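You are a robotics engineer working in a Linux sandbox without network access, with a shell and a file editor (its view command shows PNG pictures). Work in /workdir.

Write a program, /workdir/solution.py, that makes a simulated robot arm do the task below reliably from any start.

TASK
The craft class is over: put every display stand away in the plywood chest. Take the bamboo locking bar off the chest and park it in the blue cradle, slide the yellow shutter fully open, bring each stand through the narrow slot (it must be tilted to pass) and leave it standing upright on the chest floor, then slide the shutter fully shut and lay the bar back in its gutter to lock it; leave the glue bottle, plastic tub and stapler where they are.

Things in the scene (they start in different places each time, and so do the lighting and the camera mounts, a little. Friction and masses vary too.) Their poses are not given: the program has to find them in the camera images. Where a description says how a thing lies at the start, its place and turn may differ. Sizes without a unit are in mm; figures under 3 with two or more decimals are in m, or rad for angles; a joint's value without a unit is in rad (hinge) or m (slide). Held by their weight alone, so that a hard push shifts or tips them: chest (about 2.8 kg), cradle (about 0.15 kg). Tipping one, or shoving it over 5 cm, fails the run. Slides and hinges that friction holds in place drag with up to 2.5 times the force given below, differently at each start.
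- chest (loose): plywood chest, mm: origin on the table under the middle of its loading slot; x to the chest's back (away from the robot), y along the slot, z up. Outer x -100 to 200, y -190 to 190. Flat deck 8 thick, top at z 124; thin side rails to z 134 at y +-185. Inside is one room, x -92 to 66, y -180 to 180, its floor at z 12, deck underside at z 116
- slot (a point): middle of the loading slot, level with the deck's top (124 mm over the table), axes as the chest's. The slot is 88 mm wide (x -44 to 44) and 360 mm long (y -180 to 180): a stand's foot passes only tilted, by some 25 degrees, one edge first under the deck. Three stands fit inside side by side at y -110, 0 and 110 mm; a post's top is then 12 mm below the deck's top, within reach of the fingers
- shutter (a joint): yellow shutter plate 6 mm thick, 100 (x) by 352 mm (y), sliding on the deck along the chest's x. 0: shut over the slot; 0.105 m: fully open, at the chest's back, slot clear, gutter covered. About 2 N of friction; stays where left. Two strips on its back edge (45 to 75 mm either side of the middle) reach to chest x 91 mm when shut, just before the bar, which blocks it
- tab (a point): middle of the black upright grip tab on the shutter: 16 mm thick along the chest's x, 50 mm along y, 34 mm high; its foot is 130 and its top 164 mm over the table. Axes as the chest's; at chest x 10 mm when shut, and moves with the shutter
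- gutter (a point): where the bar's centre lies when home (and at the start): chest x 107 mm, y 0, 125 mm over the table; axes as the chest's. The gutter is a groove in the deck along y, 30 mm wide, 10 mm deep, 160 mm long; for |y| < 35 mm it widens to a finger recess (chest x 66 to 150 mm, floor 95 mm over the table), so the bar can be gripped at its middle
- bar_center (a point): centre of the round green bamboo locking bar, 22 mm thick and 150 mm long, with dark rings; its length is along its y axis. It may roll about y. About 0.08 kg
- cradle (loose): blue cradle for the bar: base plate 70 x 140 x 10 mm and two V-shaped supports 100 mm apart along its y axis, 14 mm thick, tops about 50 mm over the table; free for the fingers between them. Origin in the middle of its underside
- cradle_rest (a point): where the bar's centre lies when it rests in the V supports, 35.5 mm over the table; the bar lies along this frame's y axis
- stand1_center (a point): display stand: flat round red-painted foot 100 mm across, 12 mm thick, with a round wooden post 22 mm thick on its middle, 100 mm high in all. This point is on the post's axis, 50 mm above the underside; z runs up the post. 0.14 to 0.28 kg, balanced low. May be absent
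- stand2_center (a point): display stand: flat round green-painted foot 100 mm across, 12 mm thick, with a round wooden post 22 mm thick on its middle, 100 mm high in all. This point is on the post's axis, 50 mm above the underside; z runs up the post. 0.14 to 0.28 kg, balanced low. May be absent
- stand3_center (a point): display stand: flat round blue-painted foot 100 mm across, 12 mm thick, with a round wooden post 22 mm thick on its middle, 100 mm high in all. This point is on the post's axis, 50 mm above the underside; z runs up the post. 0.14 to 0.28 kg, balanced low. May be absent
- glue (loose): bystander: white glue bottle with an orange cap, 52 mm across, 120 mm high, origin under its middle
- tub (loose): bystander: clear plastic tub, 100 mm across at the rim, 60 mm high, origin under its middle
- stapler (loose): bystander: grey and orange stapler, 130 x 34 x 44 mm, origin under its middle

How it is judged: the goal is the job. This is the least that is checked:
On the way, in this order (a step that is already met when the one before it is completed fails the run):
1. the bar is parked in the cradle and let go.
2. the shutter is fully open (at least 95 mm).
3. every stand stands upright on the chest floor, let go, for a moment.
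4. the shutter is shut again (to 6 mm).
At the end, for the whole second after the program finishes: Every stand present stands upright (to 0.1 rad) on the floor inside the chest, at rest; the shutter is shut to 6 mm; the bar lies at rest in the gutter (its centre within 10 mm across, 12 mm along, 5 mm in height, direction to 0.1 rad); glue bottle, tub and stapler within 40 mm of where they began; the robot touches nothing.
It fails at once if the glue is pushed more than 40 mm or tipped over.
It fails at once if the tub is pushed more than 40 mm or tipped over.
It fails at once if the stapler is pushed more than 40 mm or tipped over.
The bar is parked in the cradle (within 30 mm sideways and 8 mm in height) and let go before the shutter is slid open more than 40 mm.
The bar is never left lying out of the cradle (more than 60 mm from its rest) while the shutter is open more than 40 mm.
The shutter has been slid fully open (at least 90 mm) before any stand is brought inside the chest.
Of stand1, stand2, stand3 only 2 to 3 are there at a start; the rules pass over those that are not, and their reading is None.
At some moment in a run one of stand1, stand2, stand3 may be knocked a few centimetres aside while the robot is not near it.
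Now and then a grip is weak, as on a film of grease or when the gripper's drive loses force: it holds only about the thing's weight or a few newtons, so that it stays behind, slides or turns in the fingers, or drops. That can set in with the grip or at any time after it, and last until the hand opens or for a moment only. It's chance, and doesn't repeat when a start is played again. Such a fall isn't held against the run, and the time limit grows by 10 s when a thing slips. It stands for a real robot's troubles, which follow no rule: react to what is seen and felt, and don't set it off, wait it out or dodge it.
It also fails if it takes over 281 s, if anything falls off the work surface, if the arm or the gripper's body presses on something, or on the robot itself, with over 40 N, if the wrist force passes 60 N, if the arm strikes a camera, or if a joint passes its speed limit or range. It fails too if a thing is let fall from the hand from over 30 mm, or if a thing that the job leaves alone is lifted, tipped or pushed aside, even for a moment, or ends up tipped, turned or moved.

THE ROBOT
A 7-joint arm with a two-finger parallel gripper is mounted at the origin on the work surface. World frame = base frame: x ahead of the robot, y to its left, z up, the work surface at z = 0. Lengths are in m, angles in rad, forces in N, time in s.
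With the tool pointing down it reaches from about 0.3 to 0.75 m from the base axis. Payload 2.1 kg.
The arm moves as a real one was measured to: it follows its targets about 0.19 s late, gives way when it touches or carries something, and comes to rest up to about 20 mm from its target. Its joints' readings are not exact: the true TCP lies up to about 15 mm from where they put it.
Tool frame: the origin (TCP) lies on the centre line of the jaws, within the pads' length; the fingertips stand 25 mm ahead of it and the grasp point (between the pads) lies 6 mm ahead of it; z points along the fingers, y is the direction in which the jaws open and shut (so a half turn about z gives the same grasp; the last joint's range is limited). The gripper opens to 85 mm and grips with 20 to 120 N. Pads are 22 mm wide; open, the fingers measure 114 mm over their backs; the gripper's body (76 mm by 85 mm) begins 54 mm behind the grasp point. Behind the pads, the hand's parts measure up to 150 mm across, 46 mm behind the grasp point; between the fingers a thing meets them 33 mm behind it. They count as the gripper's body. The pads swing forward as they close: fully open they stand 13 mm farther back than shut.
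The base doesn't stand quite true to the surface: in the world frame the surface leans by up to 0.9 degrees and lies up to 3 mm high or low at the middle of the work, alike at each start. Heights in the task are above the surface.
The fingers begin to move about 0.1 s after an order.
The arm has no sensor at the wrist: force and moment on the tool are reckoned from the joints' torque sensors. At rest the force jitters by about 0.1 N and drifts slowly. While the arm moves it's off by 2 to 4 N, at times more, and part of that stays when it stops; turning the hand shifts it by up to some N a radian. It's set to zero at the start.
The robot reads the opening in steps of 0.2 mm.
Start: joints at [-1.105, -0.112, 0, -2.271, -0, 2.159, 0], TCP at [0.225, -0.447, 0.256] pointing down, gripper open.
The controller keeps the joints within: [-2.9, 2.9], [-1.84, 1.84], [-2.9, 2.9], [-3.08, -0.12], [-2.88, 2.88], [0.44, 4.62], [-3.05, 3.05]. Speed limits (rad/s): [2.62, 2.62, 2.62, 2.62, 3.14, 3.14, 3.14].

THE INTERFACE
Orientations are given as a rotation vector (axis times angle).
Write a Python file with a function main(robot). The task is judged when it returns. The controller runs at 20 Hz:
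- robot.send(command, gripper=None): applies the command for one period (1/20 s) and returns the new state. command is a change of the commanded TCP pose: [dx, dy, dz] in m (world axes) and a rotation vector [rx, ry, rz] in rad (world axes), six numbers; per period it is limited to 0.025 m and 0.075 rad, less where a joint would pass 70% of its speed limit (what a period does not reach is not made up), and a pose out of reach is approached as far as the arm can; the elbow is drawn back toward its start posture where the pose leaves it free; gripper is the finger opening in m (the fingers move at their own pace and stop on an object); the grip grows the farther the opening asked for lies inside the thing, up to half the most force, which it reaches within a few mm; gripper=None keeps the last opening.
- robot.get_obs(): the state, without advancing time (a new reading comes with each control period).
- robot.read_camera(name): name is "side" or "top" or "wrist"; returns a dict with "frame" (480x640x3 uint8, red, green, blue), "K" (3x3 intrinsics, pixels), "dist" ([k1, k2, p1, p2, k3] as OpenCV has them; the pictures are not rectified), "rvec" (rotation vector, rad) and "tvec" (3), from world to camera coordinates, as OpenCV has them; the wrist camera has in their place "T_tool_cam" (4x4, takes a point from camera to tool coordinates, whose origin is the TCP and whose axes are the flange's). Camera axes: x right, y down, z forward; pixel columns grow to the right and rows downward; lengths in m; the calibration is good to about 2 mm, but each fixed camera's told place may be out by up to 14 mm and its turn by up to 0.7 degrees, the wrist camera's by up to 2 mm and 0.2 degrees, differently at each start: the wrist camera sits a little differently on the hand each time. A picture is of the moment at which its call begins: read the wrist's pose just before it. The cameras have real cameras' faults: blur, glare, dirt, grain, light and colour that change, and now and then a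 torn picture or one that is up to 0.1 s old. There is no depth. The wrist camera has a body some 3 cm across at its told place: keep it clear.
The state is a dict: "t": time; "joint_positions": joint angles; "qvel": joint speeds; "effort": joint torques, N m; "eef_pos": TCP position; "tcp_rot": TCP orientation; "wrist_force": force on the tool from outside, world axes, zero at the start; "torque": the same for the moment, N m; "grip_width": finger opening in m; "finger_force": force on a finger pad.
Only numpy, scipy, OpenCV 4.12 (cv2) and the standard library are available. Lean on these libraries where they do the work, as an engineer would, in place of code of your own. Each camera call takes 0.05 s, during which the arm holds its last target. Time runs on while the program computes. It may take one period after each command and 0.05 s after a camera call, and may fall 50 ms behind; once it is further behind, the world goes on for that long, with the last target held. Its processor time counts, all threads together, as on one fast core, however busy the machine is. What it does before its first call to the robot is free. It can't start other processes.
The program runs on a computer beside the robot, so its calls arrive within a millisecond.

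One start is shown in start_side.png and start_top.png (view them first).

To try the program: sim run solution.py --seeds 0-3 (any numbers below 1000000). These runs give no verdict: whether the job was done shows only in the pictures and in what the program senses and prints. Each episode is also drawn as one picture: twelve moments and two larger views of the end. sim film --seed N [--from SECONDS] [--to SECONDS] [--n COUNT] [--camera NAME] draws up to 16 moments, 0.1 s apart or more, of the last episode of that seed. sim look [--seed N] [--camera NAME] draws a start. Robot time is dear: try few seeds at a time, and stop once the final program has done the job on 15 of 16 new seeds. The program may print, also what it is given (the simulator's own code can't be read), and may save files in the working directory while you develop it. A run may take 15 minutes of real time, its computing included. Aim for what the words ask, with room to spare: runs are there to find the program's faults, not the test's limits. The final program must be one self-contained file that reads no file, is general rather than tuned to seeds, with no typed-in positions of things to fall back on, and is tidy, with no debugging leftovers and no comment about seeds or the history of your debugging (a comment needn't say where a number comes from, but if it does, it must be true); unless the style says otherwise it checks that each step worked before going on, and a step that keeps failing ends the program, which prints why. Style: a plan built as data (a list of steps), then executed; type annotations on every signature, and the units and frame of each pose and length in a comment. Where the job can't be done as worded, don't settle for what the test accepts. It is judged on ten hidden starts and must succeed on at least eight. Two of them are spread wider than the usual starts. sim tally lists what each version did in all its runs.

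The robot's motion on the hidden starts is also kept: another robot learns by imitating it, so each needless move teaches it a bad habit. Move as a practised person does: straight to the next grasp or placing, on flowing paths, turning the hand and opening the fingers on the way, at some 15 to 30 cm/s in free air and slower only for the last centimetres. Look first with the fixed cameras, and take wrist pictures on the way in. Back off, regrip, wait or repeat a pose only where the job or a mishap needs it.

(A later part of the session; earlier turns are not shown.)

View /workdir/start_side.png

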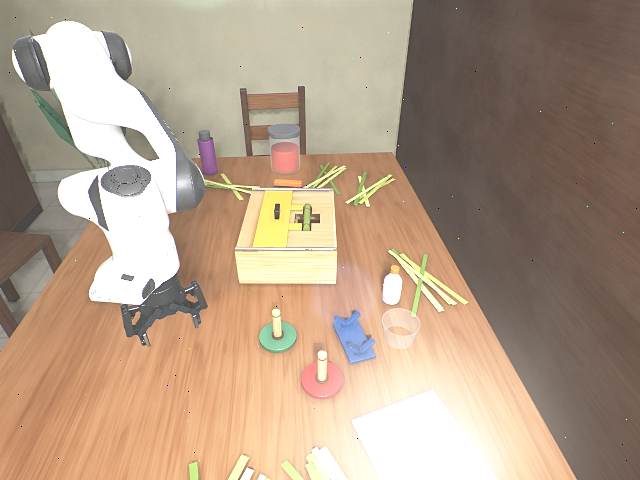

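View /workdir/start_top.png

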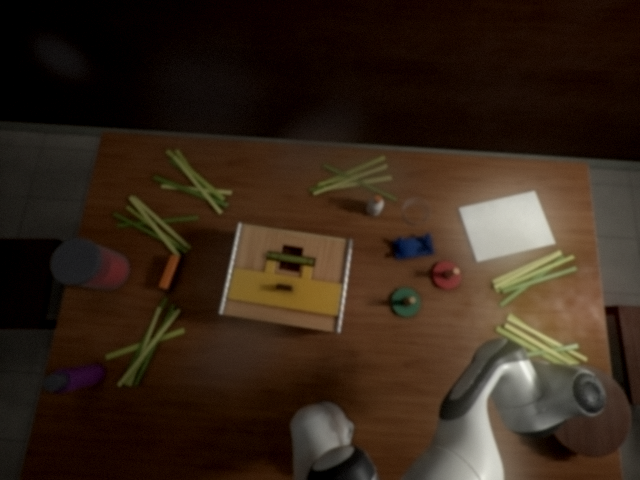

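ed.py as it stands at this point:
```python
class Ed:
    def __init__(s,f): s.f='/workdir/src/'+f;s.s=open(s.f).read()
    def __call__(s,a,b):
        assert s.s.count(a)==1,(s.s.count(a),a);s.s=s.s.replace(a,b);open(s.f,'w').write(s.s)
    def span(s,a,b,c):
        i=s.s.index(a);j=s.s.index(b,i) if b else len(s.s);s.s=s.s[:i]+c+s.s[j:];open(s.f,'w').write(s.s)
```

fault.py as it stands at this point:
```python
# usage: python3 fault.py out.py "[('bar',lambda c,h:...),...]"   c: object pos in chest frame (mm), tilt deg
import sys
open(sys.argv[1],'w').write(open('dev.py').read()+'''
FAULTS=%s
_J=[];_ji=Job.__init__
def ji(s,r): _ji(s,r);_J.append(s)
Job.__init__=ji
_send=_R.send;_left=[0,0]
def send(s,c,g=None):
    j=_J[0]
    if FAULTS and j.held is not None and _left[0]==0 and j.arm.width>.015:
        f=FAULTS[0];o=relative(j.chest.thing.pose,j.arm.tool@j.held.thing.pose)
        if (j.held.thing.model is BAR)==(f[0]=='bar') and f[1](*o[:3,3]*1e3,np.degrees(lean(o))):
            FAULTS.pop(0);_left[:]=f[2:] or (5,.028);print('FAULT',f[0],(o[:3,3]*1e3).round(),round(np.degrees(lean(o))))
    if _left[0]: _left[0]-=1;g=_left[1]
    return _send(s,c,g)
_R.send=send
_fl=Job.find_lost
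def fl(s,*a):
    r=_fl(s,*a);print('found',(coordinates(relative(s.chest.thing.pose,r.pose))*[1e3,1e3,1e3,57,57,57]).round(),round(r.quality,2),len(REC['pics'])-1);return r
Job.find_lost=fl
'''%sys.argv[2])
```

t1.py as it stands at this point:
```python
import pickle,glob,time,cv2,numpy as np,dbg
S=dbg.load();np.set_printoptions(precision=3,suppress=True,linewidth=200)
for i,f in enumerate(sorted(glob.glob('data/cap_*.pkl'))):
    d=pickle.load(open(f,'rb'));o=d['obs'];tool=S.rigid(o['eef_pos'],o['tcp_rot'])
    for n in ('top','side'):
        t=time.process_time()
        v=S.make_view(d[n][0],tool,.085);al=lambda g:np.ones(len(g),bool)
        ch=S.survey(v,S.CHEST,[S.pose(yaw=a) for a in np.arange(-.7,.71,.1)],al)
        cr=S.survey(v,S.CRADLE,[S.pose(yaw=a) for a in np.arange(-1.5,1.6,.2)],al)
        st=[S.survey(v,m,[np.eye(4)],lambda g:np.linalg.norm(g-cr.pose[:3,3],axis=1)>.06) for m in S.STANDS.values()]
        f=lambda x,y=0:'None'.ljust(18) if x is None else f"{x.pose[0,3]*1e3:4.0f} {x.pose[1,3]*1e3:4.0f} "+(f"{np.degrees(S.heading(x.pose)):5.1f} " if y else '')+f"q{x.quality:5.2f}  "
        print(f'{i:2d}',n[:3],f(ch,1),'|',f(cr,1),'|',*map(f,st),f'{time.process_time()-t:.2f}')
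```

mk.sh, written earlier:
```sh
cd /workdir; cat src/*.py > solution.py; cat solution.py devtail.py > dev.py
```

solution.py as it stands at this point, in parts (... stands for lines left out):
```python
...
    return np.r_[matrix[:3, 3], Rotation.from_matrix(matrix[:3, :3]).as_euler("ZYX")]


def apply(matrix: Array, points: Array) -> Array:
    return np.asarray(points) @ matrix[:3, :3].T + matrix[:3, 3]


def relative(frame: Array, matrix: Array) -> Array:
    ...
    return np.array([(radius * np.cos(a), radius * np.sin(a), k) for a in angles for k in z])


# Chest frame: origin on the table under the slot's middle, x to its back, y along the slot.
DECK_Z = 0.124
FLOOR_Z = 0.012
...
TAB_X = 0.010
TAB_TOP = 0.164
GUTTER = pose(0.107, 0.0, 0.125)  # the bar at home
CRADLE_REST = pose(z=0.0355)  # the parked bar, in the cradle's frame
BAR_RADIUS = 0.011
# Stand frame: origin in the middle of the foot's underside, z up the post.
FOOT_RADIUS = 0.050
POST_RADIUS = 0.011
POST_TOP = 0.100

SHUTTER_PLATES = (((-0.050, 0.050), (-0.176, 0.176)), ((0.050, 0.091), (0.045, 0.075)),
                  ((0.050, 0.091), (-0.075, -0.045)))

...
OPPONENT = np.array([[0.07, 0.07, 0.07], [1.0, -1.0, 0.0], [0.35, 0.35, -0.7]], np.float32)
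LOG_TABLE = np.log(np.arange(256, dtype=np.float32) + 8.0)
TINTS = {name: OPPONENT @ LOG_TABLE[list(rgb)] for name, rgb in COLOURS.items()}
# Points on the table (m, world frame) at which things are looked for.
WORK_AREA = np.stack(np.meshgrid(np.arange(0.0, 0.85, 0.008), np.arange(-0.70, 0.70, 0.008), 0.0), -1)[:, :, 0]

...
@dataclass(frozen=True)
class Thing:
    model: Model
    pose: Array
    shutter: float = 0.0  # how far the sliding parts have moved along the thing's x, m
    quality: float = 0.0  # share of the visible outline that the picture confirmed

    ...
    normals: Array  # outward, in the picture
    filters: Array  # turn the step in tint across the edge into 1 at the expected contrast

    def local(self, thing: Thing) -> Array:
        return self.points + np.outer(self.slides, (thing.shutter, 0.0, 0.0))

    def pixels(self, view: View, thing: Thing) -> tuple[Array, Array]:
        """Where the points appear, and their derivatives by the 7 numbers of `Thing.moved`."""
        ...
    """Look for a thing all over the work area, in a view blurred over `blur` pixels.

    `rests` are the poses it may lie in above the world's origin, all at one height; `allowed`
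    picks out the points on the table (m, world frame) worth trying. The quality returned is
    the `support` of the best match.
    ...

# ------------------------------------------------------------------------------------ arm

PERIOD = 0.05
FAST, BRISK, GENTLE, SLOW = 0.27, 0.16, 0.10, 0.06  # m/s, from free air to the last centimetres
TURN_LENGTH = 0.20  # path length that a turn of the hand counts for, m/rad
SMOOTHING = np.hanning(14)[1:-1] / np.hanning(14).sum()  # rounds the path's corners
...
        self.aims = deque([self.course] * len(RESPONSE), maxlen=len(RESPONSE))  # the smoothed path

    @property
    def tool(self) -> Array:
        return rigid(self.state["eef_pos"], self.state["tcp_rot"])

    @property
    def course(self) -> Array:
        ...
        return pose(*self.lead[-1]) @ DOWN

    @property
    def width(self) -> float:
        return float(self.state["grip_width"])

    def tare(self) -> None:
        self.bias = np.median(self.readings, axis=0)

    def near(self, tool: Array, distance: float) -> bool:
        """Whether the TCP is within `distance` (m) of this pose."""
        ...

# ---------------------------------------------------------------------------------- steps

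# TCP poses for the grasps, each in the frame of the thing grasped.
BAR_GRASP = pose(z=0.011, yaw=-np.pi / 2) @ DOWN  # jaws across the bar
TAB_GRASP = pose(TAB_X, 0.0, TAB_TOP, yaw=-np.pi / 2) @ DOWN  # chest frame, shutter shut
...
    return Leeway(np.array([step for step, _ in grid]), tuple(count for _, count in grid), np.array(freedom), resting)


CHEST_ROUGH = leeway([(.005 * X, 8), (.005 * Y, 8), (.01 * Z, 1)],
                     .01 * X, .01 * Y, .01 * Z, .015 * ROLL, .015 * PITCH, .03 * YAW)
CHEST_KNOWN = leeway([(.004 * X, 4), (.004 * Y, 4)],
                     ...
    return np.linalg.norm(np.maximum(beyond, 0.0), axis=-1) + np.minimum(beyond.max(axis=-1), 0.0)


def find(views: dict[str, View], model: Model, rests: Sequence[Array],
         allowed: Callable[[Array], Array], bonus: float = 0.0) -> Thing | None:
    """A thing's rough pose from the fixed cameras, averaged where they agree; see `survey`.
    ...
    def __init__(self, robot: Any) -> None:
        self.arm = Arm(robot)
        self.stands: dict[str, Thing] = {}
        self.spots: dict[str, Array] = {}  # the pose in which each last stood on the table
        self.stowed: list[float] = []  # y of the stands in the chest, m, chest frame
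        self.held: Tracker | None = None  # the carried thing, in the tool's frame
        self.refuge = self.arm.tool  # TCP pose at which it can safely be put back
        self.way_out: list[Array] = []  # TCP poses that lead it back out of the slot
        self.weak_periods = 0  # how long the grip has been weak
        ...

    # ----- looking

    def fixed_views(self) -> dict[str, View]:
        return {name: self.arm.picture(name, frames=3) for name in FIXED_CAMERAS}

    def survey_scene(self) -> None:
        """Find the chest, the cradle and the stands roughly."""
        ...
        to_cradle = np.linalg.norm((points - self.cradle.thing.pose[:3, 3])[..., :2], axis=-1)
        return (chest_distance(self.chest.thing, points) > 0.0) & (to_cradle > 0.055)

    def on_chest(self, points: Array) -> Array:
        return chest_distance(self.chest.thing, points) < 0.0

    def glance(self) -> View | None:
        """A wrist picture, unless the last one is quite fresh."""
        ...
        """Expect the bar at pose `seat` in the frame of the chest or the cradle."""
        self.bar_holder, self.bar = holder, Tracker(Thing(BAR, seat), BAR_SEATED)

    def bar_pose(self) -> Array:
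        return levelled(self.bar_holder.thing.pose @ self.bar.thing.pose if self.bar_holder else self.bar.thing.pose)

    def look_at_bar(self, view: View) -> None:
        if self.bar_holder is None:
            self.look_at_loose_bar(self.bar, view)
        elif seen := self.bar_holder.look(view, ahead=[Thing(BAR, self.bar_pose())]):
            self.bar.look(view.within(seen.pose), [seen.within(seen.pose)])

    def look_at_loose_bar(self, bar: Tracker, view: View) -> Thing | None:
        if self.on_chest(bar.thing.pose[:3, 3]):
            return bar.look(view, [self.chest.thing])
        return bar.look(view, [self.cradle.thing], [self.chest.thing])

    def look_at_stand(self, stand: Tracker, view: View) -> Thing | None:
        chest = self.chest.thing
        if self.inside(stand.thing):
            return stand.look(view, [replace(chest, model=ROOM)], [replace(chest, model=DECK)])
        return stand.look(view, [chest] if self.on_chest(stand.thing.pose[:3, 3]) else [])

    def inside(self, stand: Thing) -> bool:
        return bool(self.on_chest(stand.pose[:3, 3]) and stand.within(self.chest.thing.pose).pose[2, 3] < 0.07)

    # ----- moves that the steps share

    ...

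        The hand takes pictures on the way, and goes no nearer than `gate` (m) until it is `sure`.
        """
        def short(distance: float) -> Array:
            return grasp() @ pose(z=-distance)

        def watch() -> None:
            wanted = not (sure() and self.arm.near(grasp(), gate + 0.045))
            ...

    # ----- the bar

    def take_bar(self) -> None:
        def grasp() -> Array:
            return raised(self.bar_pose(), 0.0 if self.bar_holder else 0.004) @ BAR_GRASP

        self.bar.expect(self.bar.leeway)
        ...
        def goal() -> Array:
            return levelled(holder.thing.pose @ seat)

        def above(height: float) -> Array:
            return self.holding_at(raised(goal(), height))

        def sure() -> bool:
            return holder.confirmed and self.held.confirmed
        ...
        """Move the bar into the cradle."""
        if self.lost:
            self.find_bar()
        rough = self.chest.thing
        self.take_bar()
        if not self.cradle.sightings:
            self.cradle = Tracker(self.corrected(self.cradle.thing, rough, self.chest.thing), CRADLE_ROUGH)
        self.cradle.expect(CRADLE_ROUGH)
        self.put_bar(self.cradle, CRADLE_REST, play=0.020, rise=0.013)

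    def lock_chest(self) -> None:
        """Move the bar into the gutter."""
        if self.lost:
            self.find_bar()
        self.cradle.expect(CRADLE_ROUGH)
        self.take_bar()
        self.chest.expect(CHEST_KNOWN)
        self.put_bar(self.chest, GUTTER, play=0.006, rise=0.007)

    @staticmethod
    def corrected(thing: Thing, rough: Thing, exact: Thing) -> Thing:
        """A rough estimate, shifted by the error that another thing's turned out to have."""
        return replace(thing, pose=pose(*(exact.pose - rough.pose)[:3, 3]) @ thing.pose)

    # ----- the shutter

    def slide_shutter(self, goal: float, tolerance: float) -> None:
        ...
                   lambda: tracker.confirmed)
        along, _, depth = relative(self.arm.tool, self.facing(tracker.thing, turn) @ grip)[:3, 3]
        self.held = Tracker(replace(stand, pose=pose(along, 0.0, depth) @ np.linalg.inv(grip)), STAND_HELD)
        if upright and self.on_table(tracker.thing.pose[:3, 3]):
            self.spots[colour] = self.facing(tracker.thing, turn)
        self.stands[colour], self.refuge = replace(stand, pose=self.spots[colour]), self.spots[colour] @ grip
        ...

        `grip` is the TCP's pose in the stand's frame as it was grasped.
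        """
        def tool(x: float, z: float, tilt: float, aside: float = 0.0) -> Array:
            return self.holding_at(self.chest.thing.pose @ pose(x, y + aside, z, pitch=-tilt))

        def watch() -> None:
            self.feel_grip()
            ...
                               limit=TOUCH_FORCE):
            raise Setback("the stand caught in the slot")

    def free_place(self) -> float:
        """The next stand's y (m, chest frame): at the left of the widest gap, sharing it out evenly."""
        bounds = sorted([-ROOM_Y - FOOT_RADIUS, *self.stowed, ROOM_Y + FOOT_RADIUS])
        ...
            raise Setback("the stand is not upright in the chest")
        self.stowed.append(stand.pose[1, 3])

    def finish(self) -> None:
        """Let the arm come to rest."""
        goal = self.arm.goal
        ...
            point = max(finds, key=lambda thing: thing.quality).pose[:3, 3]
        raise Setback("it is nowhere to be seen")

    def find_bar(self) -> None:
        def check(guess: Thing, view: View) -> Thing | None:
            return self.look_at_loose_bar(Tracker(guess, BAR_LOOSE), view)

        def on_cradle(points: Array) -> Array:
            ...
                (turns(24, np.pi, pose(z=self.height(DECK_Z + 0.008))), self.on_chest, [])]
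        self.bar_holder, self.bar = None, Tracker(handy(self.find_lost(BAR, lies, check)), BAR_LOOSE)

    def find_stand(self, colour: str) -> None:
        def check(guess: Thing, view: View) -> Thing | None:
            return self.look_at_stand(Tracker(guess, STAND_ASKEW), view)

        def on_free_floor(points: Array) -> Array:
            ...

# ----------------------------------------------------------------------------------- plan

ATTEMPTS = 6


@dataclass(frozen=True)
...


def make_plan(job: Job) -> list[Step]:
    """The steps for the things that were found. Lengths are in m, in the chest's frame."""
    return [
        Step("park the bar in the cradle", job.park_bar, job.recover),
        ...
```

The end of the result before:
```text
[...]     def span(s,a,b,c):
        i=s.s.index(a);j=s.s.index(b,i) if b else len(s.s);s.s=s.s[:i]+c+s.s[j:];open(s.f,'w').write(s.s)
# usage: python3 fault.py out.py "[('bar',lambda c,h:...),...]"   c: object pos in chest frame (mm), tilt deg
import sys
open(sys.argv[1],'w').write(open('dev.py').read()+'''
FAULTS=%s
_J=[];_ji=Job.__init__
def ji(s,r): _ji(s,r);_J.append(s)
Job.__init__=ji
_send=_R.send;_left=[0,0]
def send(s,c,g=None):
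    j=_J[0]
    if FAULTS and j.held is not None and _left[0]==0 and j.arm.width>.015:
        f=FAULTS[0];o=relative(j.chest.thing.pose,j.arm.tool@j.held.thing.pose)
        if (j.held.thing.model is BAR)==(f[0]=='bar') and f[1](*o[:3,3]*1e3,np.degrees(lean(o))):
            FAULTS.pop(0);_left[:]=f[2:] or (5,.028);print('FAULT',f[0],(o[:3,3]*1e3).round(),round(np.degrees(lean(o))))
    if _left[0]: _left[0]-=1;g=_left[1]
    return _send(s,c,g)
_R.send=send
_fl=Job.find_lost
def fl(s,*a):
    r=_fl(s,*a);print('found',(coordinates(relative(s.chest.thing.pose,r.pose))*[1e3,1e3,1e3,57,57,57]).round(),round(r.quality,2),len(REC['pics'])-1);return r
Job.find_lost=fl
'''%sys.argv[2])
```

```bash
cd /workdir && python3 - <<'E'
from ed import Ed
r=Ed('b_models.py')
r("box((0.0, 0.044), (-0.007, 0.007), (-0.008, 0.0))","box((0.0, 0.043), (-0.0063, 0.0063), (-0.008, 0.0))")
r=Ed('e_job.py')
r("""        self.held, self.way_out = None, []
        self.arm.grip(opening)
""","""        self.held, self.way_out = None, []
        self.arm.halt(self.arm.course)
        self.arm.grip(opening)
""")
E
sh mk.sh
python3 fault.py f1.py "[('bar',lambda x,y,z,t: abs(y)>215 and z<175),('s',lambda x,y,z,t: t>25 and z<135)]"
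sim run f1.py --seeds 19 2>&1 | tail -30
```

```text
seed 19: ran (83.71 s, 0.96 s of it while the program computed)
  peaks (forces smoothed over 0.04 s; joint_speed as a share of its limit): {'wrist_N': 7.91, 'joint_speed': 0.58}
  printed:
    [7.9] FAULT bar [  77. -399.  173.] 2
    [8.5] Trying to park the bar in the cradle: it slipped out of the fingers.
    [10.6] found [  75. -412.   31.   19.    2.   -1.] 0.98 15
    [15.3] Trying to park the bar in the cradle: it slipped out of the fingers.
    [36.3] FAULT s [ 16. 113. 134.] 32
    [36.8] Trying to stow the red stand: it slipped out of the fingers.
    [38.9] found [-22.  80.   5.   5.  -1.   0.] 0.93 57
    [82.4] The stands are put away and the chest is locked.
    rec 59916
seed 19 drawn, picture: /workdir/pics/film_43_19.png
1 run
```

View /workdir/pics/film_43_19.png

```bash
cd /workdir && python3 summ.py 59916; python3 rep.py 59916 ev; python3 rep.py 59916 ticks 11 17 3
```

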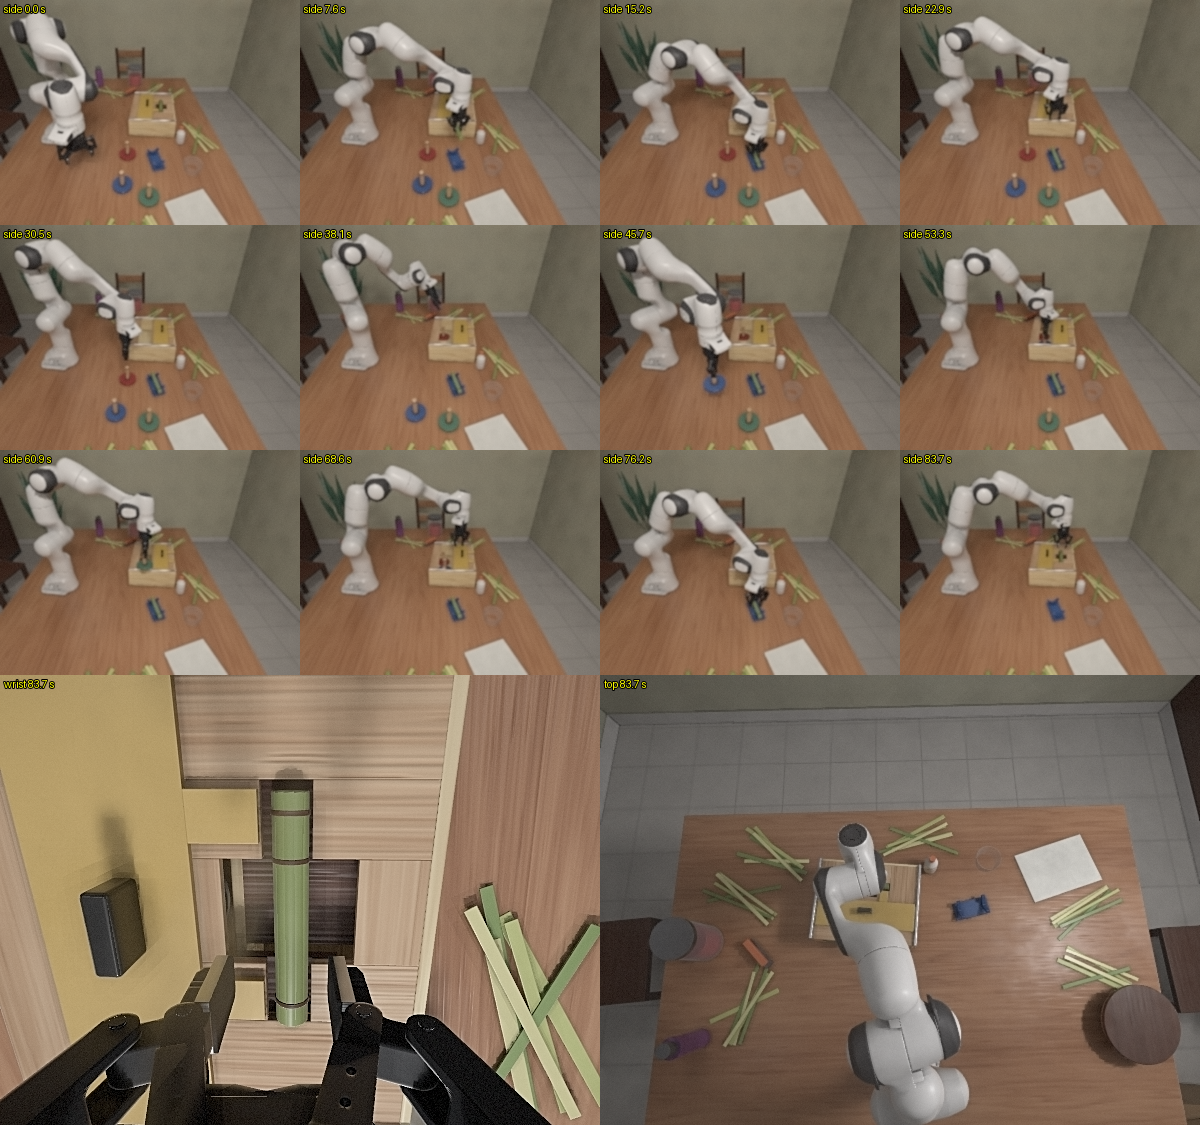

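```text
59916 down dz2.8 F1.9 | slot F3.6 e[6.5 3.3] | down dz1.6 F0.4 | slot F7.4 e[6.2 5.6] | down dz2.4 F5.9 | down dz1.8 F2.9
    q {'chest': (26, 0.88, 0.93), 'bar': (49, 0, 0.92), 'cradle': (26, 0.69, 0.83), 'red': (19, 0.14, 0.7), 'blue': (10, 0.77, 0.83), 'green': (11, 0.79, 0.88)}
    bar [109.   -1.4 124.5] shutter -0.1 max 105.2 chest moved [-1.7 -1.9  0.1] placed [array([-23.6,  80.7,  12.5]), array([-22.3,  79.9,   4.8]), array([ -7.9, -22.6,   9.9]), array([  -8.2, -127.2,   11.8])]
    weak at [ 8.6 15.  19.5 36.8] [ 0.   2.8 14.7  0. ]
[(0.3, 'take_bar'), (0.3, 'reach'), (5.5, 'put_bar'), (8.5, 'recover'), (10.8, 'take_bar'), (10.8, 'reach'), (14.6, 'put_bar'), (15.3, 'recover'), (15.7, 'take_bar'), (15.7, 'reach'), (17.8, 'put_bar'), (19.8, 'set_down'), (21.1, 'let_go'), (22.0, 'slide_shutter'), (22.0, 'reach'), (27.0, 'let_go'), (27.8, 'stow_stand'), (27.8, 'take_stand'), (27.8, 'reach'), (32.0, 'pass_slot'), (36.8, 'recover'), (37.5, 'stow_stand'), (39.1, 'stow_stand'), (39.1, 'take_stand'), (39.1, 'reach'), (44.4, 'pass_slot'), (51.1, 'set_down'), (52.6, 'let_go'), (53.5, 'stow_stand'), (53.5, 'take_stand'), (53.5, 'reach'), (58.1, 'pass_slot'), (64.7, 'set_down'), (66.1, 'let_go'), (67.1, 'slide_shutter'), (67.1, 'reach'), (72.0, 'let_go'), (72.9, 'take_bar'), (72.9, 'reach'), (76.9, 'put_bar'), (79.9, 'set_down'), (81.2, 'let_go')]
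11.12 [ 569.8 -249.4  322.1  -77.4   -0.     0.1] err [-1.8  0.7 -3.4  0.  -0.   0.1] trim [-3.   1.2 -2.1] F [-1.1 -0.1 -1.8] 65.9 0
11.32 [ 569.8 -249.4  320.7  -77.4    0.    -0. ] err [-1.8  0.7 -2.   0.   0.  -0. ] trim [-2.3  0.9 -1. ] F [ 0.7 -0.3  0.4] 42.0 0
11.52 [ 570.7 -250.   310.3  -77.4    0.3   -0.4] err [-0.7  0.4 -1.3  0.   0.3 -0.4] trim [-1.7  0.6 -0.5] F [-0.9 -0.   2.7] 42.0 0
11.72 [ 572.7 -251.6  285.7  -77.5    0.2   -0.5] err [ 1.5 -0.7 -5.5 -0.1  0.2 -0.5] trim [-2.   0.7  0.6] F [-2.3 -1.   1.8] 42.0 0
11.92 [ 572.1 -252.2  259.9  -77.5    0.2   -0.5] err [ 1.2 -0.6 -7.2 -0.2  0.2 -0.5] trim [-2.6  1.   3.2] F [-0.3 -1.   1.6] 42.0 0
12.12 [ 570.8 -252.2  239.   -77.6    0.1   -0.4] err [ 0.3 -0.  -3.9 -0.3  0.1 -0.4] trim [-2.9  1.2  5.3] F [-0.6 -0.1  1.4] 42.0 0
12.32 [ 569.6 -252.2  217.9  -77.6   -0.    -0.2] err [-0.6  0.5 -0.9 -0.4 -0.  -0.2] trim [-2.9  1.1  6.1] F [ 2.  -0.1  3.3] 42.0 0
12.52 [ 568.7 -252.5  194.3  -77.7   -0.1   -0.2] err [-1.   0.7 -0.6 -0.5 -0.1 -0.2] trim [-2.7  0.9  6.2] F [-0.8 -2.5  0.4] 42.0 0
12.72 [ 568.3 -252.9  169.8  -77.7   -0.1   -0.2] err [-1.   0.6 -1.  -0.6 -0.1 -0.2] trim [-2.3  0.7  6.5] F [-0.7 -1.   2.7] 42.0 0
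12.92 [ 567.8 -253.2  146.1  -77.4   -0.1   -0.2] err [-1.   0.4 -0.8 -0.4 -0.1 -0.2] trim [-2.   0.5  6.8] F [-1.7  0.1  0.8] 42.0 0
13.07 [ 567.4 -253.5  127.9  -77.2   -0.2   -0.1] err [-0.8 -0.   0.5 -0.2 -0.2 -0.1] trim [-1.6  0.4  7. ] F [-0.6  0.5  0.4] 42.0 0
13.22 [ 566.7 -253.3  107.7  -76.9   -0.2   -0.1] err [-1.1 -0.1  1.2 -0.1 -0.2 -0.1] trim [-1.3  0.4  6.7] F [-0.5 -0.1  1.4] 42.0 0
13.37 [ 566.4 -252.9   89.3  -76.8   -0.1   -0.2] err [-1.1 -0.1  1.2  0.  -0.1 -0.2] trim [-0.9  0.5  6.2] F [-0.4 -0.8  0.7] 42.0 0
13.52 [ 566.6 -252.7   74.3  -76.8   -0.1   -0.2] err [-0.8 -0.1  1.1  0.  -0.1 -0.2] trim [-0.5  0.5  5.8] F [-1.4 -0.4  0.4] 42.0 0
13.67 [ 566.4 -252.5   64.   -76.8   -0.1   -0.2] err [-0.9  0.   1.4  0.1 -0.1 -0.2] trim [-0.2  0.5  5.4] F [-2.4 -1.  -0.1] 42.0 0
13.82 [ 566.3 -252.4   60.   -76.8   -0.1   -0.2] err [-1.   0.1  2.3  0.1 -0.1 -0.2] trim [0.2 0.5 4.8] F [-1.5  0.3 -0.3] 42.0 0
13.97 [ 566.6 -252.5   60.   -76.8   -0.1   -0.1] err [-0.7 -0.1  3.   0.  -0.1 -0.1] trim [0.5 0.5 3.8] F [-1.9 -0.   1.6] 42.0 0
14.12 [ 566.8 -252.5   60.   -76.8   -0.1   -0. ] err [-0.5 -0.1  2.7  0.  -0.1 -0. ] trim [0.7 0.5 2.7] F [-1.5  0.1  0.9] 42.0 0
14.27 [ 566.9 -252.4   59.9  -76.8   -0.1   -0. ] err [-0.5 -0.   2.4  0.  -0.1 -0. ] trim [0.9 0.5 1.7] F [-1.   0.3  0.9] 42.0 0
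14.42 [ 566.8 -252.4   59.2  -76.8   -0.1   -0. ] err [-0.5  0.1  1.7  0.  -0.1 -0. ] trim [0.9 0.5 1.7] F [-0.5  0.3  1.8] 36.0 0
14.57 [ 567.2 -252.5   59.1  -76.8   -0.1    0.1] err [-0.1 -0.   1.6  0.  -0.1  0.1] trim [0.9 0.5 1.7] F [-1.2 -1.7  2.8] 20.1 59
14.77 [ 567.2 -252.5   59.1  -76.8   -0.1    0.1] err [-0.1 -0.1  1.6  0.  -0.1  0.1] trim [0.9 0.6 1.1] F [-2.  -1.7  1.7] 20.1 59
14.97 [ 567.2 -252.4   59.   -76.8   -0.1    0.1] err [-0.1  0.  -0.3  0.  -0.1  0.1] trim [1.  0.6 0.7] F [-1.1 -1.2  0. ] 21.9 3
15.12 [ 567.7 -252.8   60.6  -76.8   -0.2    0.1] err [ 0.4 -0.3 -4.9  0.  -0.2  0.1] trim [1.  0.6 1.3] F [ 1.1 -2.1 -3.8] 21.9 3
15.27 [ 568.6 -253.5   76.3  -76.8    0.    -0. ] err [ 1.3 -1.1 -7.5 -0.   0.  -0. ] trim [0.8 0.8 3.6] F [-0.7  0.5 -3.2] 20.7 0
15.42 [ 571.8 -254.6  114.2  -76.8    0.1   -0. ] err [ 4.5 -2.1 -0.7 -0.   0.1 -0. ] trim [0.6 0.9 4.5] F [-0.3 -2.3 -2.3] 0.2 0
15.57 [ 572.9 -254.7  144.7  -76.8   -0.3    0.6] err [ 5.6 -2.3  7.4  0.  -0.3  0.6] trim [0.6 0.9 4.5] F [-2.4 -1.2  0.5] 21.0 0
15.72 [ 571.4 -254.   146.8  -76.8   -0.3    0.5] err [ 4.1 -1.6  6.   0.  -0.3  0.5] trim [-0.   1.2  3.6] F [-0.1  0.5 -2.1] 41.5 0
15.92 [ 567.  -252.1  139.8  -76.8    0.2   -0.1] err [-0.3  0.4  1.3  0.   0.2 -0.1] trim [-0.6  1.3  2.4] F [ 0.9  1.1 -1.4] 42.0 0
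16.12 [ 566.  -251.6  136.1  -76.8    0.4   -0.4] err [-1.3  0.8  0.8  0.   0.4 -0.4] trim [-0.2  1.1  2.1] F [-0.8  0.6  1.2] 42.0 0
16.27 [ 567.5 -252.4  128.4  -76.8    0.1    0. ] err [ 0.5 -0.   1.4  0.   0.1  0. ] trim [0.  0.9 1.7] F [-0.9  0.   3.3] 42.0 0
16.42 [ 567.  -252.3  110.8  -76.8   -0.1    0.2] err [ 0.5 -0.1 -0.8  0.1 -0.1  0.2] trim [-0.2  0.9  1.4] F [ 0.5  0.6 -0.1] 42.0 0
16.57 [ 565.8 -251.9   91.   -76.8    0.    -0. ] err [-0.4  0.2 -3.5  0.1  0.  -0. ] trim [-0.3  0.9  2.1] F [-1.1 -1.7  1.1] 42.0 0
16.72 [ 565.5 -251.8   75.5  -76.8    0.1   -0.1] err [-0.5  0.2 -3.5  0.1  0.1 -0.1] trim [-0.1  0.8  3.5] F [-0.3  0.1  1.5] 42.0 0
16.87 [ 565.4 -251.9   65.2  -76.8    0.1   -0.1] err [-0.6  0.2 -1.3  0.1  0.1 -0.1] trim [0.1 0.8 4.5] F [-1.4  0.1  1.1] 42.0 0
```

```bash
cd /workdir && python3 fault.py f2.py "[('s',lambda x,y,z,t: abs(y)<175 and abs(x)<45 and z>150 and t>6),('s',lambda x,y,z,t: z>100 and abs(y)>260),('bar',lambda x,y,z,t: 120<abs(y)<200 and z>150)]"
sim run f2.py --seeds 20 2>&1 | tail -30
```

```text
seed 20: ran (68.52 s, 0.87 s of it while the program computed)
  peaks (forces smoothed over 0.04 s; joint_speed as a share of its limit): {'wrist_N': 9.68, 'joint_speed': 0.45}
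  printed:
    [23.9] FAULT s [  9.  25. 172.] 6
    [24.2] Trying to stow the red stand: the grip is weak.
    [25.9] found [-3. 39.  6. -1. -1.  0.] 1.0 31
    [32.2] FAULT s [  72. -607.  114.] 2
    [32.5] Trying to stow the green stand: the grip is weak.
    [34.3] found [  87. -600.  -11.   -1.    0.   -1.] 0.99 38
    [58.6] FAULT bar [ 164. -195.  200.] 2
    [59.1] Trying to lay the bar in the gutter: it slipped out of the fingers.
    [60.7] found [ 135. -134.  129.   -1.    2.    2.] 0.98 62
    [67.2] The stands are put away and the chest is locked.
    rec 07124
seed 20 drawn, picture: /workdir/pics/film_44_20.png
1 run
```

View /workdir/pics/film_44_20.png

```bash
cd /workdir && python3 summ.py 07124; python3 -m pyflakes solution.py; awk 'length>120' solution.py; python3 - <<'E'
import ast,re
s=open('solution.py').read();t=ast.parse(s)
for n in ast.walk(t):
    if isinstance(n,ast.FunctionDef):
        if n.returns is None or any(a.annotation is None and a.arg!='self' for a in n.args.args): print('anno',n.name)
        if len(re.findall(r'\b'+n.name+r'\b',s))<2: print('unused',n.name)
        if not ast.get_docstring(n): print('nodoc',n.name,end='; ')
for w in set(re.findall(r'\b[A-Z][A-Z_]+\b',s)):
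    if len(re.findall(r'\b'+w+r'\b',s))<2: print('once',w)
E
```

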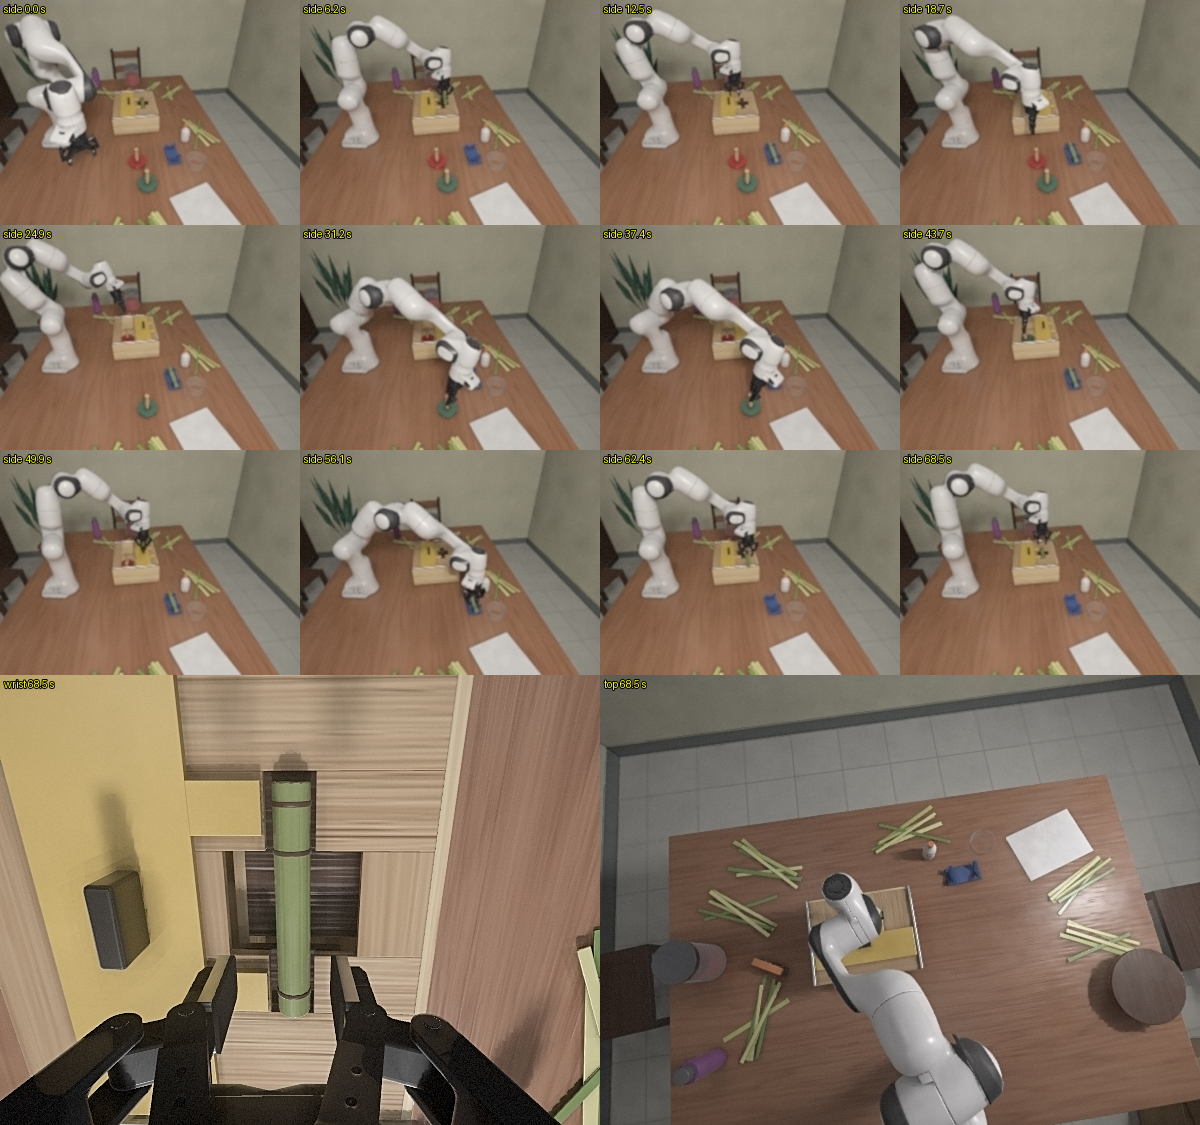

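```text
07124 down dz6.8 F5.0 | slot F4.4 e[5.2 3.4] | down dz1.3 F4.4 | down dz0.4 F0.4
    q {'chest': (27, 0.7, 0.9), 'bar': (32, 0.5, 0.95), 'cradle': (14, 0.74, 0.84), 'red': (18, 0.13, 0.78), 'green': (18, 0.34, 0.87)}
    bar [108.   -1.  124.4] shutter -0.0 max 105.5 chest moved [0.1 2.8 0.5] placed [array([-3.8, 39.4, 11.4]), array([-3.2, 39.4,  5.8]), array([ -9.6, -95.2,   7.7])]
    weak at [24.5 32.7 59.1] [0. 0. 0.]
nodoc apply; unused main
nodoc main; nodoc blurred; nodoc local; nodoc paint; nodoc __init__; nodoc __init__; nodoc tool; nodoc course; nodoc width; nodoc tare; nodoc __init__; nodoc fixed_views; nodoc on_chest; nodoc bar_pose; nodoc look_at_bar; nodoc look_at_loose_bar; nodoc look_at_stand; nodoc inside; nodoc take_bar; nodoc find_bar; nodoc find_stand; nodoc short; nodoc watch; nodoc watch; nodoc grasp; nodoc goal; nodoc above; nodoc sure; nodoc lifting; nodoc watch; nodoc grasp; nodoc cost; nodoc look; nodoc tool; nodoc watch; nodoc ready; nodoc nearby; nodoc check; nodoc on_cradle; nodoc check; nodoc on_free_floor; once BORDER_REPLICATE
once LUT
once INTER_LINEAR
```

```bash
cd /workdir && python3 - <<'E'
from ed import Ed
r=Ed('e_job.py')
r.span("    def free_place(self)","    def finish(self)",'''    def shift_on_floor(self, y: float) -> None:
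        """Carry the held stand along the chest's floor, just clear of it, to `y` (m, chest frame)."""
        start = raised(self.arm.goal, 0.015)
        end = self.holding_at(self.chest.thing.pose @ pose(SLOT_PATH[-1][0], y, FLOOR_Z + 0.015))
        self.arm.go([Leg(lambda: start, GENTLE), Leg(lambda: end, GENTLE)], self.feel_grip)

    def free_place(self) -> float:
        """The next stand's y (m, chest frame): at the left of the widest gap, sharing it out evenly."""
        right, left, room = max(floor_gaps(self.stowed), key=lambda gap: gap[1] - gap[0])
        count = min(len(self.stands) - len(self.stowed), room)
        if count < 1:
            raise Setback("there is no room left in the chest")
        return left - (left - right) / (count + 1)

    def leaves_room(self, stand: Thing) -> bool:
        """Whether the other stands will fit if this one stays where it is in the chest."""
        taken = [*self.stowed, stand.within(self.chest.thing.pose).pose[1, 3]]
        return len(taken) + sum(room for _, _, room in floor_gaps(taken)) >= len(self.stands)

    def stow_stand(self, colour: str) -> None:
        """Stand it on the chest's floor."""
        if self.lost:
            self.find_stand(colour)
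        fell_in = self.inside(self.stands[colour])
        if not (fell_in and self.leaves_room(self.stands[colour])):
            y = self.free_place()
            grip = self.take_stand(colour, y)
            if fell_in:
                self.shift_on_floor(y)
            else:
                self.pass_slot(y, grip)
            goal = self.chest.thing.pose @ pose(SLOT_PATH[-1][0], y, FLOOR_Z)
            if self.set_down(partial(self.holding_at, goal), self.feel_grip) > 0.025:
                raise Setback("the stand did not get down to the floor")
            placed = Tracker(replace(self.stands[colour], pose=goal), STAND_PLACED)
            self.let_go(WIDE, partial(self.look_at_stand, placed), lambda: bool(placed.sightings), view_from=0.04)
            self.stands[colour] = placed.thing
        stand = self.stands[colour].within(self.chest.thing.pose)
        if lean(stand.pose) > UPRIGHT:
            raise Setback("the stand is not upright in the chest")
        self.stowed.append(stand.pose[1, 3])

''')
r("        if upright and self.on_table(tracker.thing.pose[:3, 3]):","        if upright and (self.on_table(tracker.thing.pose[:3, 3]) or self.inside(tracker.thing)):")
r("# the pose in which each last stood on the table","# the pose in which each last stood on the table or floor")
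r('''def find(views''','''def floor_gaps(taken: Sequence[float]) -> list[tuple[float, float, int]]:
    """Gaps beside stands at these y: the y of both neighbours (m, chest frame) and how many fit between.

    The end walls count as stands just beyond them.
    """
    bounds = sorted([-ROOM_Y - FOOT_RADIUS, *taken, ROOM_Y + FOOT_RADIUS])
    return [(right, left, max(int((left - right) / (2 * FOOT_RADIUS + 0.002)) - 1, 0))
            for right, left in zip(bounds, bounds[1:])]


def find(views''')
r.span("        rough = self.chest.thing\n","        self.cradle.expect(CRADLE_ROUGH)\n        self.put_bar(self.cradle",'''        rough = self.chest.thing.pose
        self.take_bar()
        if not self.cradle.sightings:  # the fixed cameras are out by as much for the cradle as for the chest
            error = pose(*(self.chest.thing.pose - rough)[:3, 3])
            self.cradle.thing = replace(self.cradle.thing, pose=error @ self.cradle.thing.pose)
''')
r.span("    @staticmethod\n    def corrected","    # ----- the shutter","")
r("# TCP poses for the grasps, each in the frame of the thing grasped.","# TCP poses (m, rad) for the grasps, each in the frame of the thing grasped.")
r("CHEST_ROUGH = leeway(","# What to search and fit in each situation: m and rad, in the thing's own frame.\nCHEST_ROUGH = leeway(")
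r("    def fixed_views(self) -> dict[str, View]:\n","    def fixed_views(self) -> dict[str, View]:\n        \"\"\"A view from each fixed camera, cleaned of torn pictures.\"\"\"\n")
r("    def on_chest(self, points: Array) -> Array:\n","    def on_chest(self, points: Array) -> Array:\n        \"\"\"Which of these world points (m) lie within the chest's footprint.\"\"\"\n")
r("    def bar_pose(self) -> Array:\n","    def bar_pose(self) -> Array:\n        \"\"\"The resting bar's pose in the world frame, without its lean.\"\"\"\n")
r("    def look_at_bar(self, view: View) -> None:\n","    def look_at_bar(self, view: View) -> None:\n        \"\"\"Sight the bar, and first the thing that holds it.\"\"\"\n")
r("    def look_at_loose_bar(self, bar: Tracker, view: View) -> Thing | None:\n","    def look_at_loose_bar(self, bar: Tracker, view: View) -> Thing | None:\n        \"\"\"Sight a dropped bar, which is tracked in the world frame.\"\"\"\n")
r("    def look_at_stand(self, stand: Tracker, view: View) -> Thing | None:\n","    def look_at_stand(self, stand: Tracker, view: View) -> Thing | None:\n        \"\"\"Sight a stand on the table, on the chest or through the slot.\"\"\"\n")
r("    def inside(self, stand: Thing) -> bool:\n","    def inside(self, stand: Thing) -> bool:\n        \"\"\"Whether the stand's foot is down in the chest.\"\"\"\n")
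r("    def take_bar(self) -> None:\n","    def take_bar(self) -> None:\n        \"\"\"Grasp the bar at its middle.\"\"\"\n")
r("    def find_bar(self) -> None:\n","    def find_bar(self) -> None:\n        \"\"\"Find the bar on the table, the cradle or the chest.\"\"\"\n")
r("    def find_stand(self, colour: str) -> None:\n","    def find_stand(self, colour: str) -> None:\n        \"\"\"Find a stand on the table, on or in the chest, wedged in the slot or fallen over.\"\"\"\n")
r("        def short(distance: float) -> Array:\n","        def short(distance: float) -> Array:\n            \"\"\"The TCP pose this far (m) before the grasp.\"\"\"\n")
r("        def above(height: float) -> Array:\n","        def above(height: float) -> Array:\n            \"\"\"The TCP pose that holds the bar this high (m) over its seat.\"\"\"\n")
r("aside: float = 0.0) -> Array:\n","aside: float = 0.0) -> Array:\n            \"\"\"The TCP pose for a point as in SLOT_PATH, `aside` (m) along the slot from `y`.\"\"\"\n")
r("(m, world frame)" if False else "        self.refuge = self.arm.tool  # TCP pose at which it can safely be put back","        self.refuge = self.arm.tool  # TCP pose at which it can safely be put back") 
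r=Ed('b_models.py')
r("# Chest frame: origin on the table under the slot's middle, x to its back, y along the slot.","# Lengths in m. Chest frame: origin on the table under the slot's middle, x to its back, y along the slot.")
r("BAR_RADIUS = 0.011\n# Stand frame","# Bar frame: origin in its centre, y along it.\nBAR_RADIUS = 0.011\n# Stand frame")
r("CRADLE_REST = pose(z=0.0355)  # the parked bar, in the cradle's frame","# Cradle frame: origin in the middle of its underside, y along the parked bar.\nCRADLE_REST = pose(z=0.0355)  # the parked bar")
r("SHUTTER_PLATES = ","# The shut shutter and its two strips: bounds in x and y (m, chest frame).\nSHUTTER_PLATES = ")
r=Ed('a_head.py')
r("def apply(matrix: Array, points: Array) -> Array:\n","def apply(matrix: Array, points: Array) -> Array:\n    \"\"\"Points (m) taken from a pose's own frame to the frame it is given in.\"\"\"\n")
r=Ed('c_vision.py')
r("    def local(self, thing: Thing) -> Array:\n","    def local(self, thing: Thing) -> Array:\n        \"\"\"The points (m, in the thing's frame) with the shutter where it now is.\"\"\"\n")
r("    pose: Array\n    shutter","    pose: Array  # world frame, unless its keeper names another\n    shutter")
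r=Ed('d_arm.py')
r("PERIOD = 0.05\n","PERIOD = 0.05  # s\n")
r("    def tool(self) -> Array:\n","    def tool(self) -> Array:\n        \"\"\"The measured TCP pose, world frame.\"\"\"\n")
r("    def width(self) -> float:\n","    def width(self) -> float:\n        \"\"\"The measured finger opening (m).\"\"\"\n")
r("    def tare(self) -> None:\n","    def tare(self) -> None:\n        \"\"\"Take the present force reading for no contact.\"\"\"\n")
r('''        frame = np.sort([picture["frame"] for picture in pictures], axis=0)[frames // 2] if frames > 1 \\
            else pictures[0]["frame"]
''','''        frame = pictures[0]["frame"]
        if frames > 1:
            frame = np.sort([picture["frame"] for picture in pictures], axis=0)[frames // 2]
''')
r=Ed('f_plan.py')
r('"""The steps for the things that were found. Lengths are in m, in the chest\'s frame."""','"""The steps for the things that were found. The shutter\'s goals and tolerances are m along the chest\'s x."""')
r("ATTEMPTS = 6\n","ATTEMPTS = 6  # for each step\n")
E
sh mk.sh; python3 -m pyflakes solution.py; awk 'length>120' solution.py
python3 fault.py f1.py "[('s',lambda x,y,z,t: abs(x)<45 and abs(y)<170 and z<45)]"
cat >> f1.py <<'E'
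_fp=Job.free_place;_c=[0]
def fp(s):
    _c[0]+=1
    return 0.04 if _c[0]==1 else _fp(s)
Job.free_place=fp
E
sim run f1.py --seeds 19 2>&1 | tail -30; python3 t1.py 2>&1 | tail -40
```

```text
seed 19: ran (67.28 s, 2.98 s of it while the program computed)
  peaks (forces smoothed over 0.04 s; joint_speed as a share of its limit): {'wrist_N': 9.69, 'joint_speed': 0.49}
  printed:
    [27.7] FAULT s [-12.  42.  41.] 0
    [43.0] Trying to stow the green stand: there is no room left in the chest.
    [46.9] found [  46. -652.  -14.    5.    1.    6.] 0.99 52
    [46.9] Trying to stow the green stand: there is no room left in the chest.
    [50.8] Trying to stow the green stand: it is nowhere to be seen.
    [54.9] Trying to stow the green stand: it is nowhere to be seen.
    [59.0] Trying to stow the green stand: it is nowhere to be seen.
    [65.6] Trying to stow the green stand: it is nowhere to be seen.
    [65.9] Stopping: could not stow the green stand in 6 tries.
    rec 31762
seed 19 drawn, picture: /workdir/pics/film_45_19.png
1 run
 0 top  429  229  -7.2 q 0.55   |  634 -220   8.1 q 0.81   |  793  -54 q 0.21    420 -405 q 0.65    608 -374 q 0.70   0.88
 0 sid  413  227  -6.5 q 0.61   |  621 -217   9.0 q 0.92   |  769   -1 q 0.14    411 -404 q 0.95    597 -369 q 0.96   0.69
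 1 top  500  254   6.4 q 0.51   |  587 -170   6.2 q 0.81   |  407  620 q 0.19    587 -331 q 0.80    439 -366 q 0.85   0.74
 1 sid  513  217   6.3 q 0.44   |  600 -198   7.4 q 0.96   |   54  472 q 0.29    599 -350 q 0.77    451 -389 q 0.96   0.58
 2 top  391  253   1.2 q 0.57   |  539 -107  -2.6 q 0.81   |  448 -410 q 0.50    365 -244 q 0.73    632 -324 q 0.80   0.52
 2 sid  399  243   1.2 q 0.48   |  543 -102  -3.7 q 0.98   |  455 -405 q 0.99    371 -234 q 0.95    635 -313 q 0.97   0.91
 3 top  474  170  -6.3 q 0.47   |  691 -128  11.0 q 0.79   |  385 -220 q 0.92    526 -427 q 0.65    535 -167 q 0.83   0.98
 3 sid  474  168  -5.5 q 0.57   |  697 -131  11.3 q 0.97   |  390 -228 q 1.00    534 -435 q 0.90    540 -171 q 0.97   0.94
 4 top  463  108  -3.7 q 0.52   |  591 -275   3.0 q 0.78   |  429 -314 q 0.72    491 -435 q 0.70    415 -180 q 0.80   0.42
 4 sid  458  122  -2.6 q 0.72   |  592 -265   4.9 q 0.98   |  429 -307 q 0.98    491 -427 q 0.93    412 -169 q 0.91   0.52
 5 top  557  146  -5.1 q 0.55   |  646 -214   2.1 q 0.85   |  377 -376 q 0.61    511 -180 q 0.82    481 -493 q 0.73   0.76
 5 sid  552  159  -5.2 q 0.72   |  644 -198   2.2 q 0.97   |  381 -371 q 1.00    510 -167 q 0.94    479 -474 q 0.96   0.44
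 6 top  444  249  -1.2 q 0.56   |  582 -211 -11.8 q 0.78   |  429 -348 q 0.63    573  563 q 0.18    564 -398 q 0.78   0.61
 6 sid  458  264  -1.8 q 0.52   |  590 -191 -13.1 q 1.00   |  440 -333 q 0.98    170  666 q 0.47    569 -374 q 0.99   0.65
 7 top  516  228  -3.1 q 0.45   |  625 -181  -5.1 q 0.78   |  792  -41 q 0.24    470 -231 q 0.70    551 -395 q 0.68   0.62
 7 sid  506  240  -3.2 q 0.56   |  616 -168  -5.4 q 0.96   |  363  644 q 0.42    459 -216 q 0.91    541 -379 q 0.94   0.62
 8 top  473  212   3.7 q 0.45   |  608 -171  -0.8 q 0.71   |  477 -267 q 0.56    621 -333 q 0.64    427 -421 q 0.60   0.65
 8 sid  445  210   4.4 q 0.58   |  584 -168  -0.4 q 0.95   |  457 -269 q 0.98    599 -330 q 0.93    407 -418 q 0.96   0.61
 9 top  473  231   3.7 q 0.59   |  646 -281  -8.5 q 0.85   |  412 -173 q 0.96    519 -408 q 0.75    632 -360 q 0.28   0.92
 9 sid  470  218   3.9 q 0.60   |  642 -286  -7.6 q 0.96   |  409 -177 q 0.99    515 -404 q 0.90    661 -236 q 0.28   0.40
10 top  527  161  -5.1 q 0.49   |  601 -139   9.5 q 0.80   |  509  614 q 0.19    418 -292 q 0.72    555 -332 q 0.77   0.47
10 sid  522  190  -4.7 q 0.73   |  600 -113   9.5 q 0.97   |  474  682 q 0.47    417 -271 q 0.68    554 -308 q 0.95   0.45
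11 top  361  282  -6.0 q 0.43   |  522 -122  -3.4 q 0.52   |  232  675 q 0.15    155  644 q 0.17    384 -157 q 0.53   0.48
11 sid  373  294  -5.9 q 0.60   |  538 -111  -3.3 q 0.96   |  489 -474 q 0.99    400 -338 q 0.89    398 -147 q 0.98   0.44
12 top  479  194  -4.6 q 0.53   |  701 -144 -15.1 q 0.79   |  482  -94 q 0.87    602 -295 q 0.79    417 -375 q 0.77   0.53
12 sid  462  190  -3.8 q 0.57   |  690 -138 -13.4 q 0.99   |  470  -91 q 0.97    592 -286 q 0.96    407 -375 q 0.97   0.55
13 top  546  238  -3.5 q 0.49   |  693 -146  -7.6 q 0.78   |  383 -299 q 0.65    523 -153 q 0.77    687 -225 q 0.27   0.45
13 sid  525  234  -3.1 q 0.61   |  672 -147  -6.2 q 0.99   |  361 -294 q 0.99    502 -148 q 0.95    689  -97 q 0.31   0.52
14 top  462  100   5.8 q 0.61   |  679 -219   7.2 q 0.75   |  504 -393 q 0.67    553 -220 q 0.68    416 -222 q 0.77   0.52
14 sid  457   74   5.9 q 0.67   |  673 -235   7.5 q 0.97   |  500 -414 q 0.98    546 -234 q 0.92    412 -238 q 0.97   0.45
15 top  449  236  -6.1 q 0.50   |  611 -119   7.3 q 0.78   |  418 -112 q 0.82    579 -399 q 0.73    360 -357 q 0.70   0.43
15 sid  447  228  -6.5 q 0.49   |  605 -121   8.0 q 0.97   |  417 -114 q 0.98    572 -389 q 0.87    356 -356 q 0.97   0.42
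```

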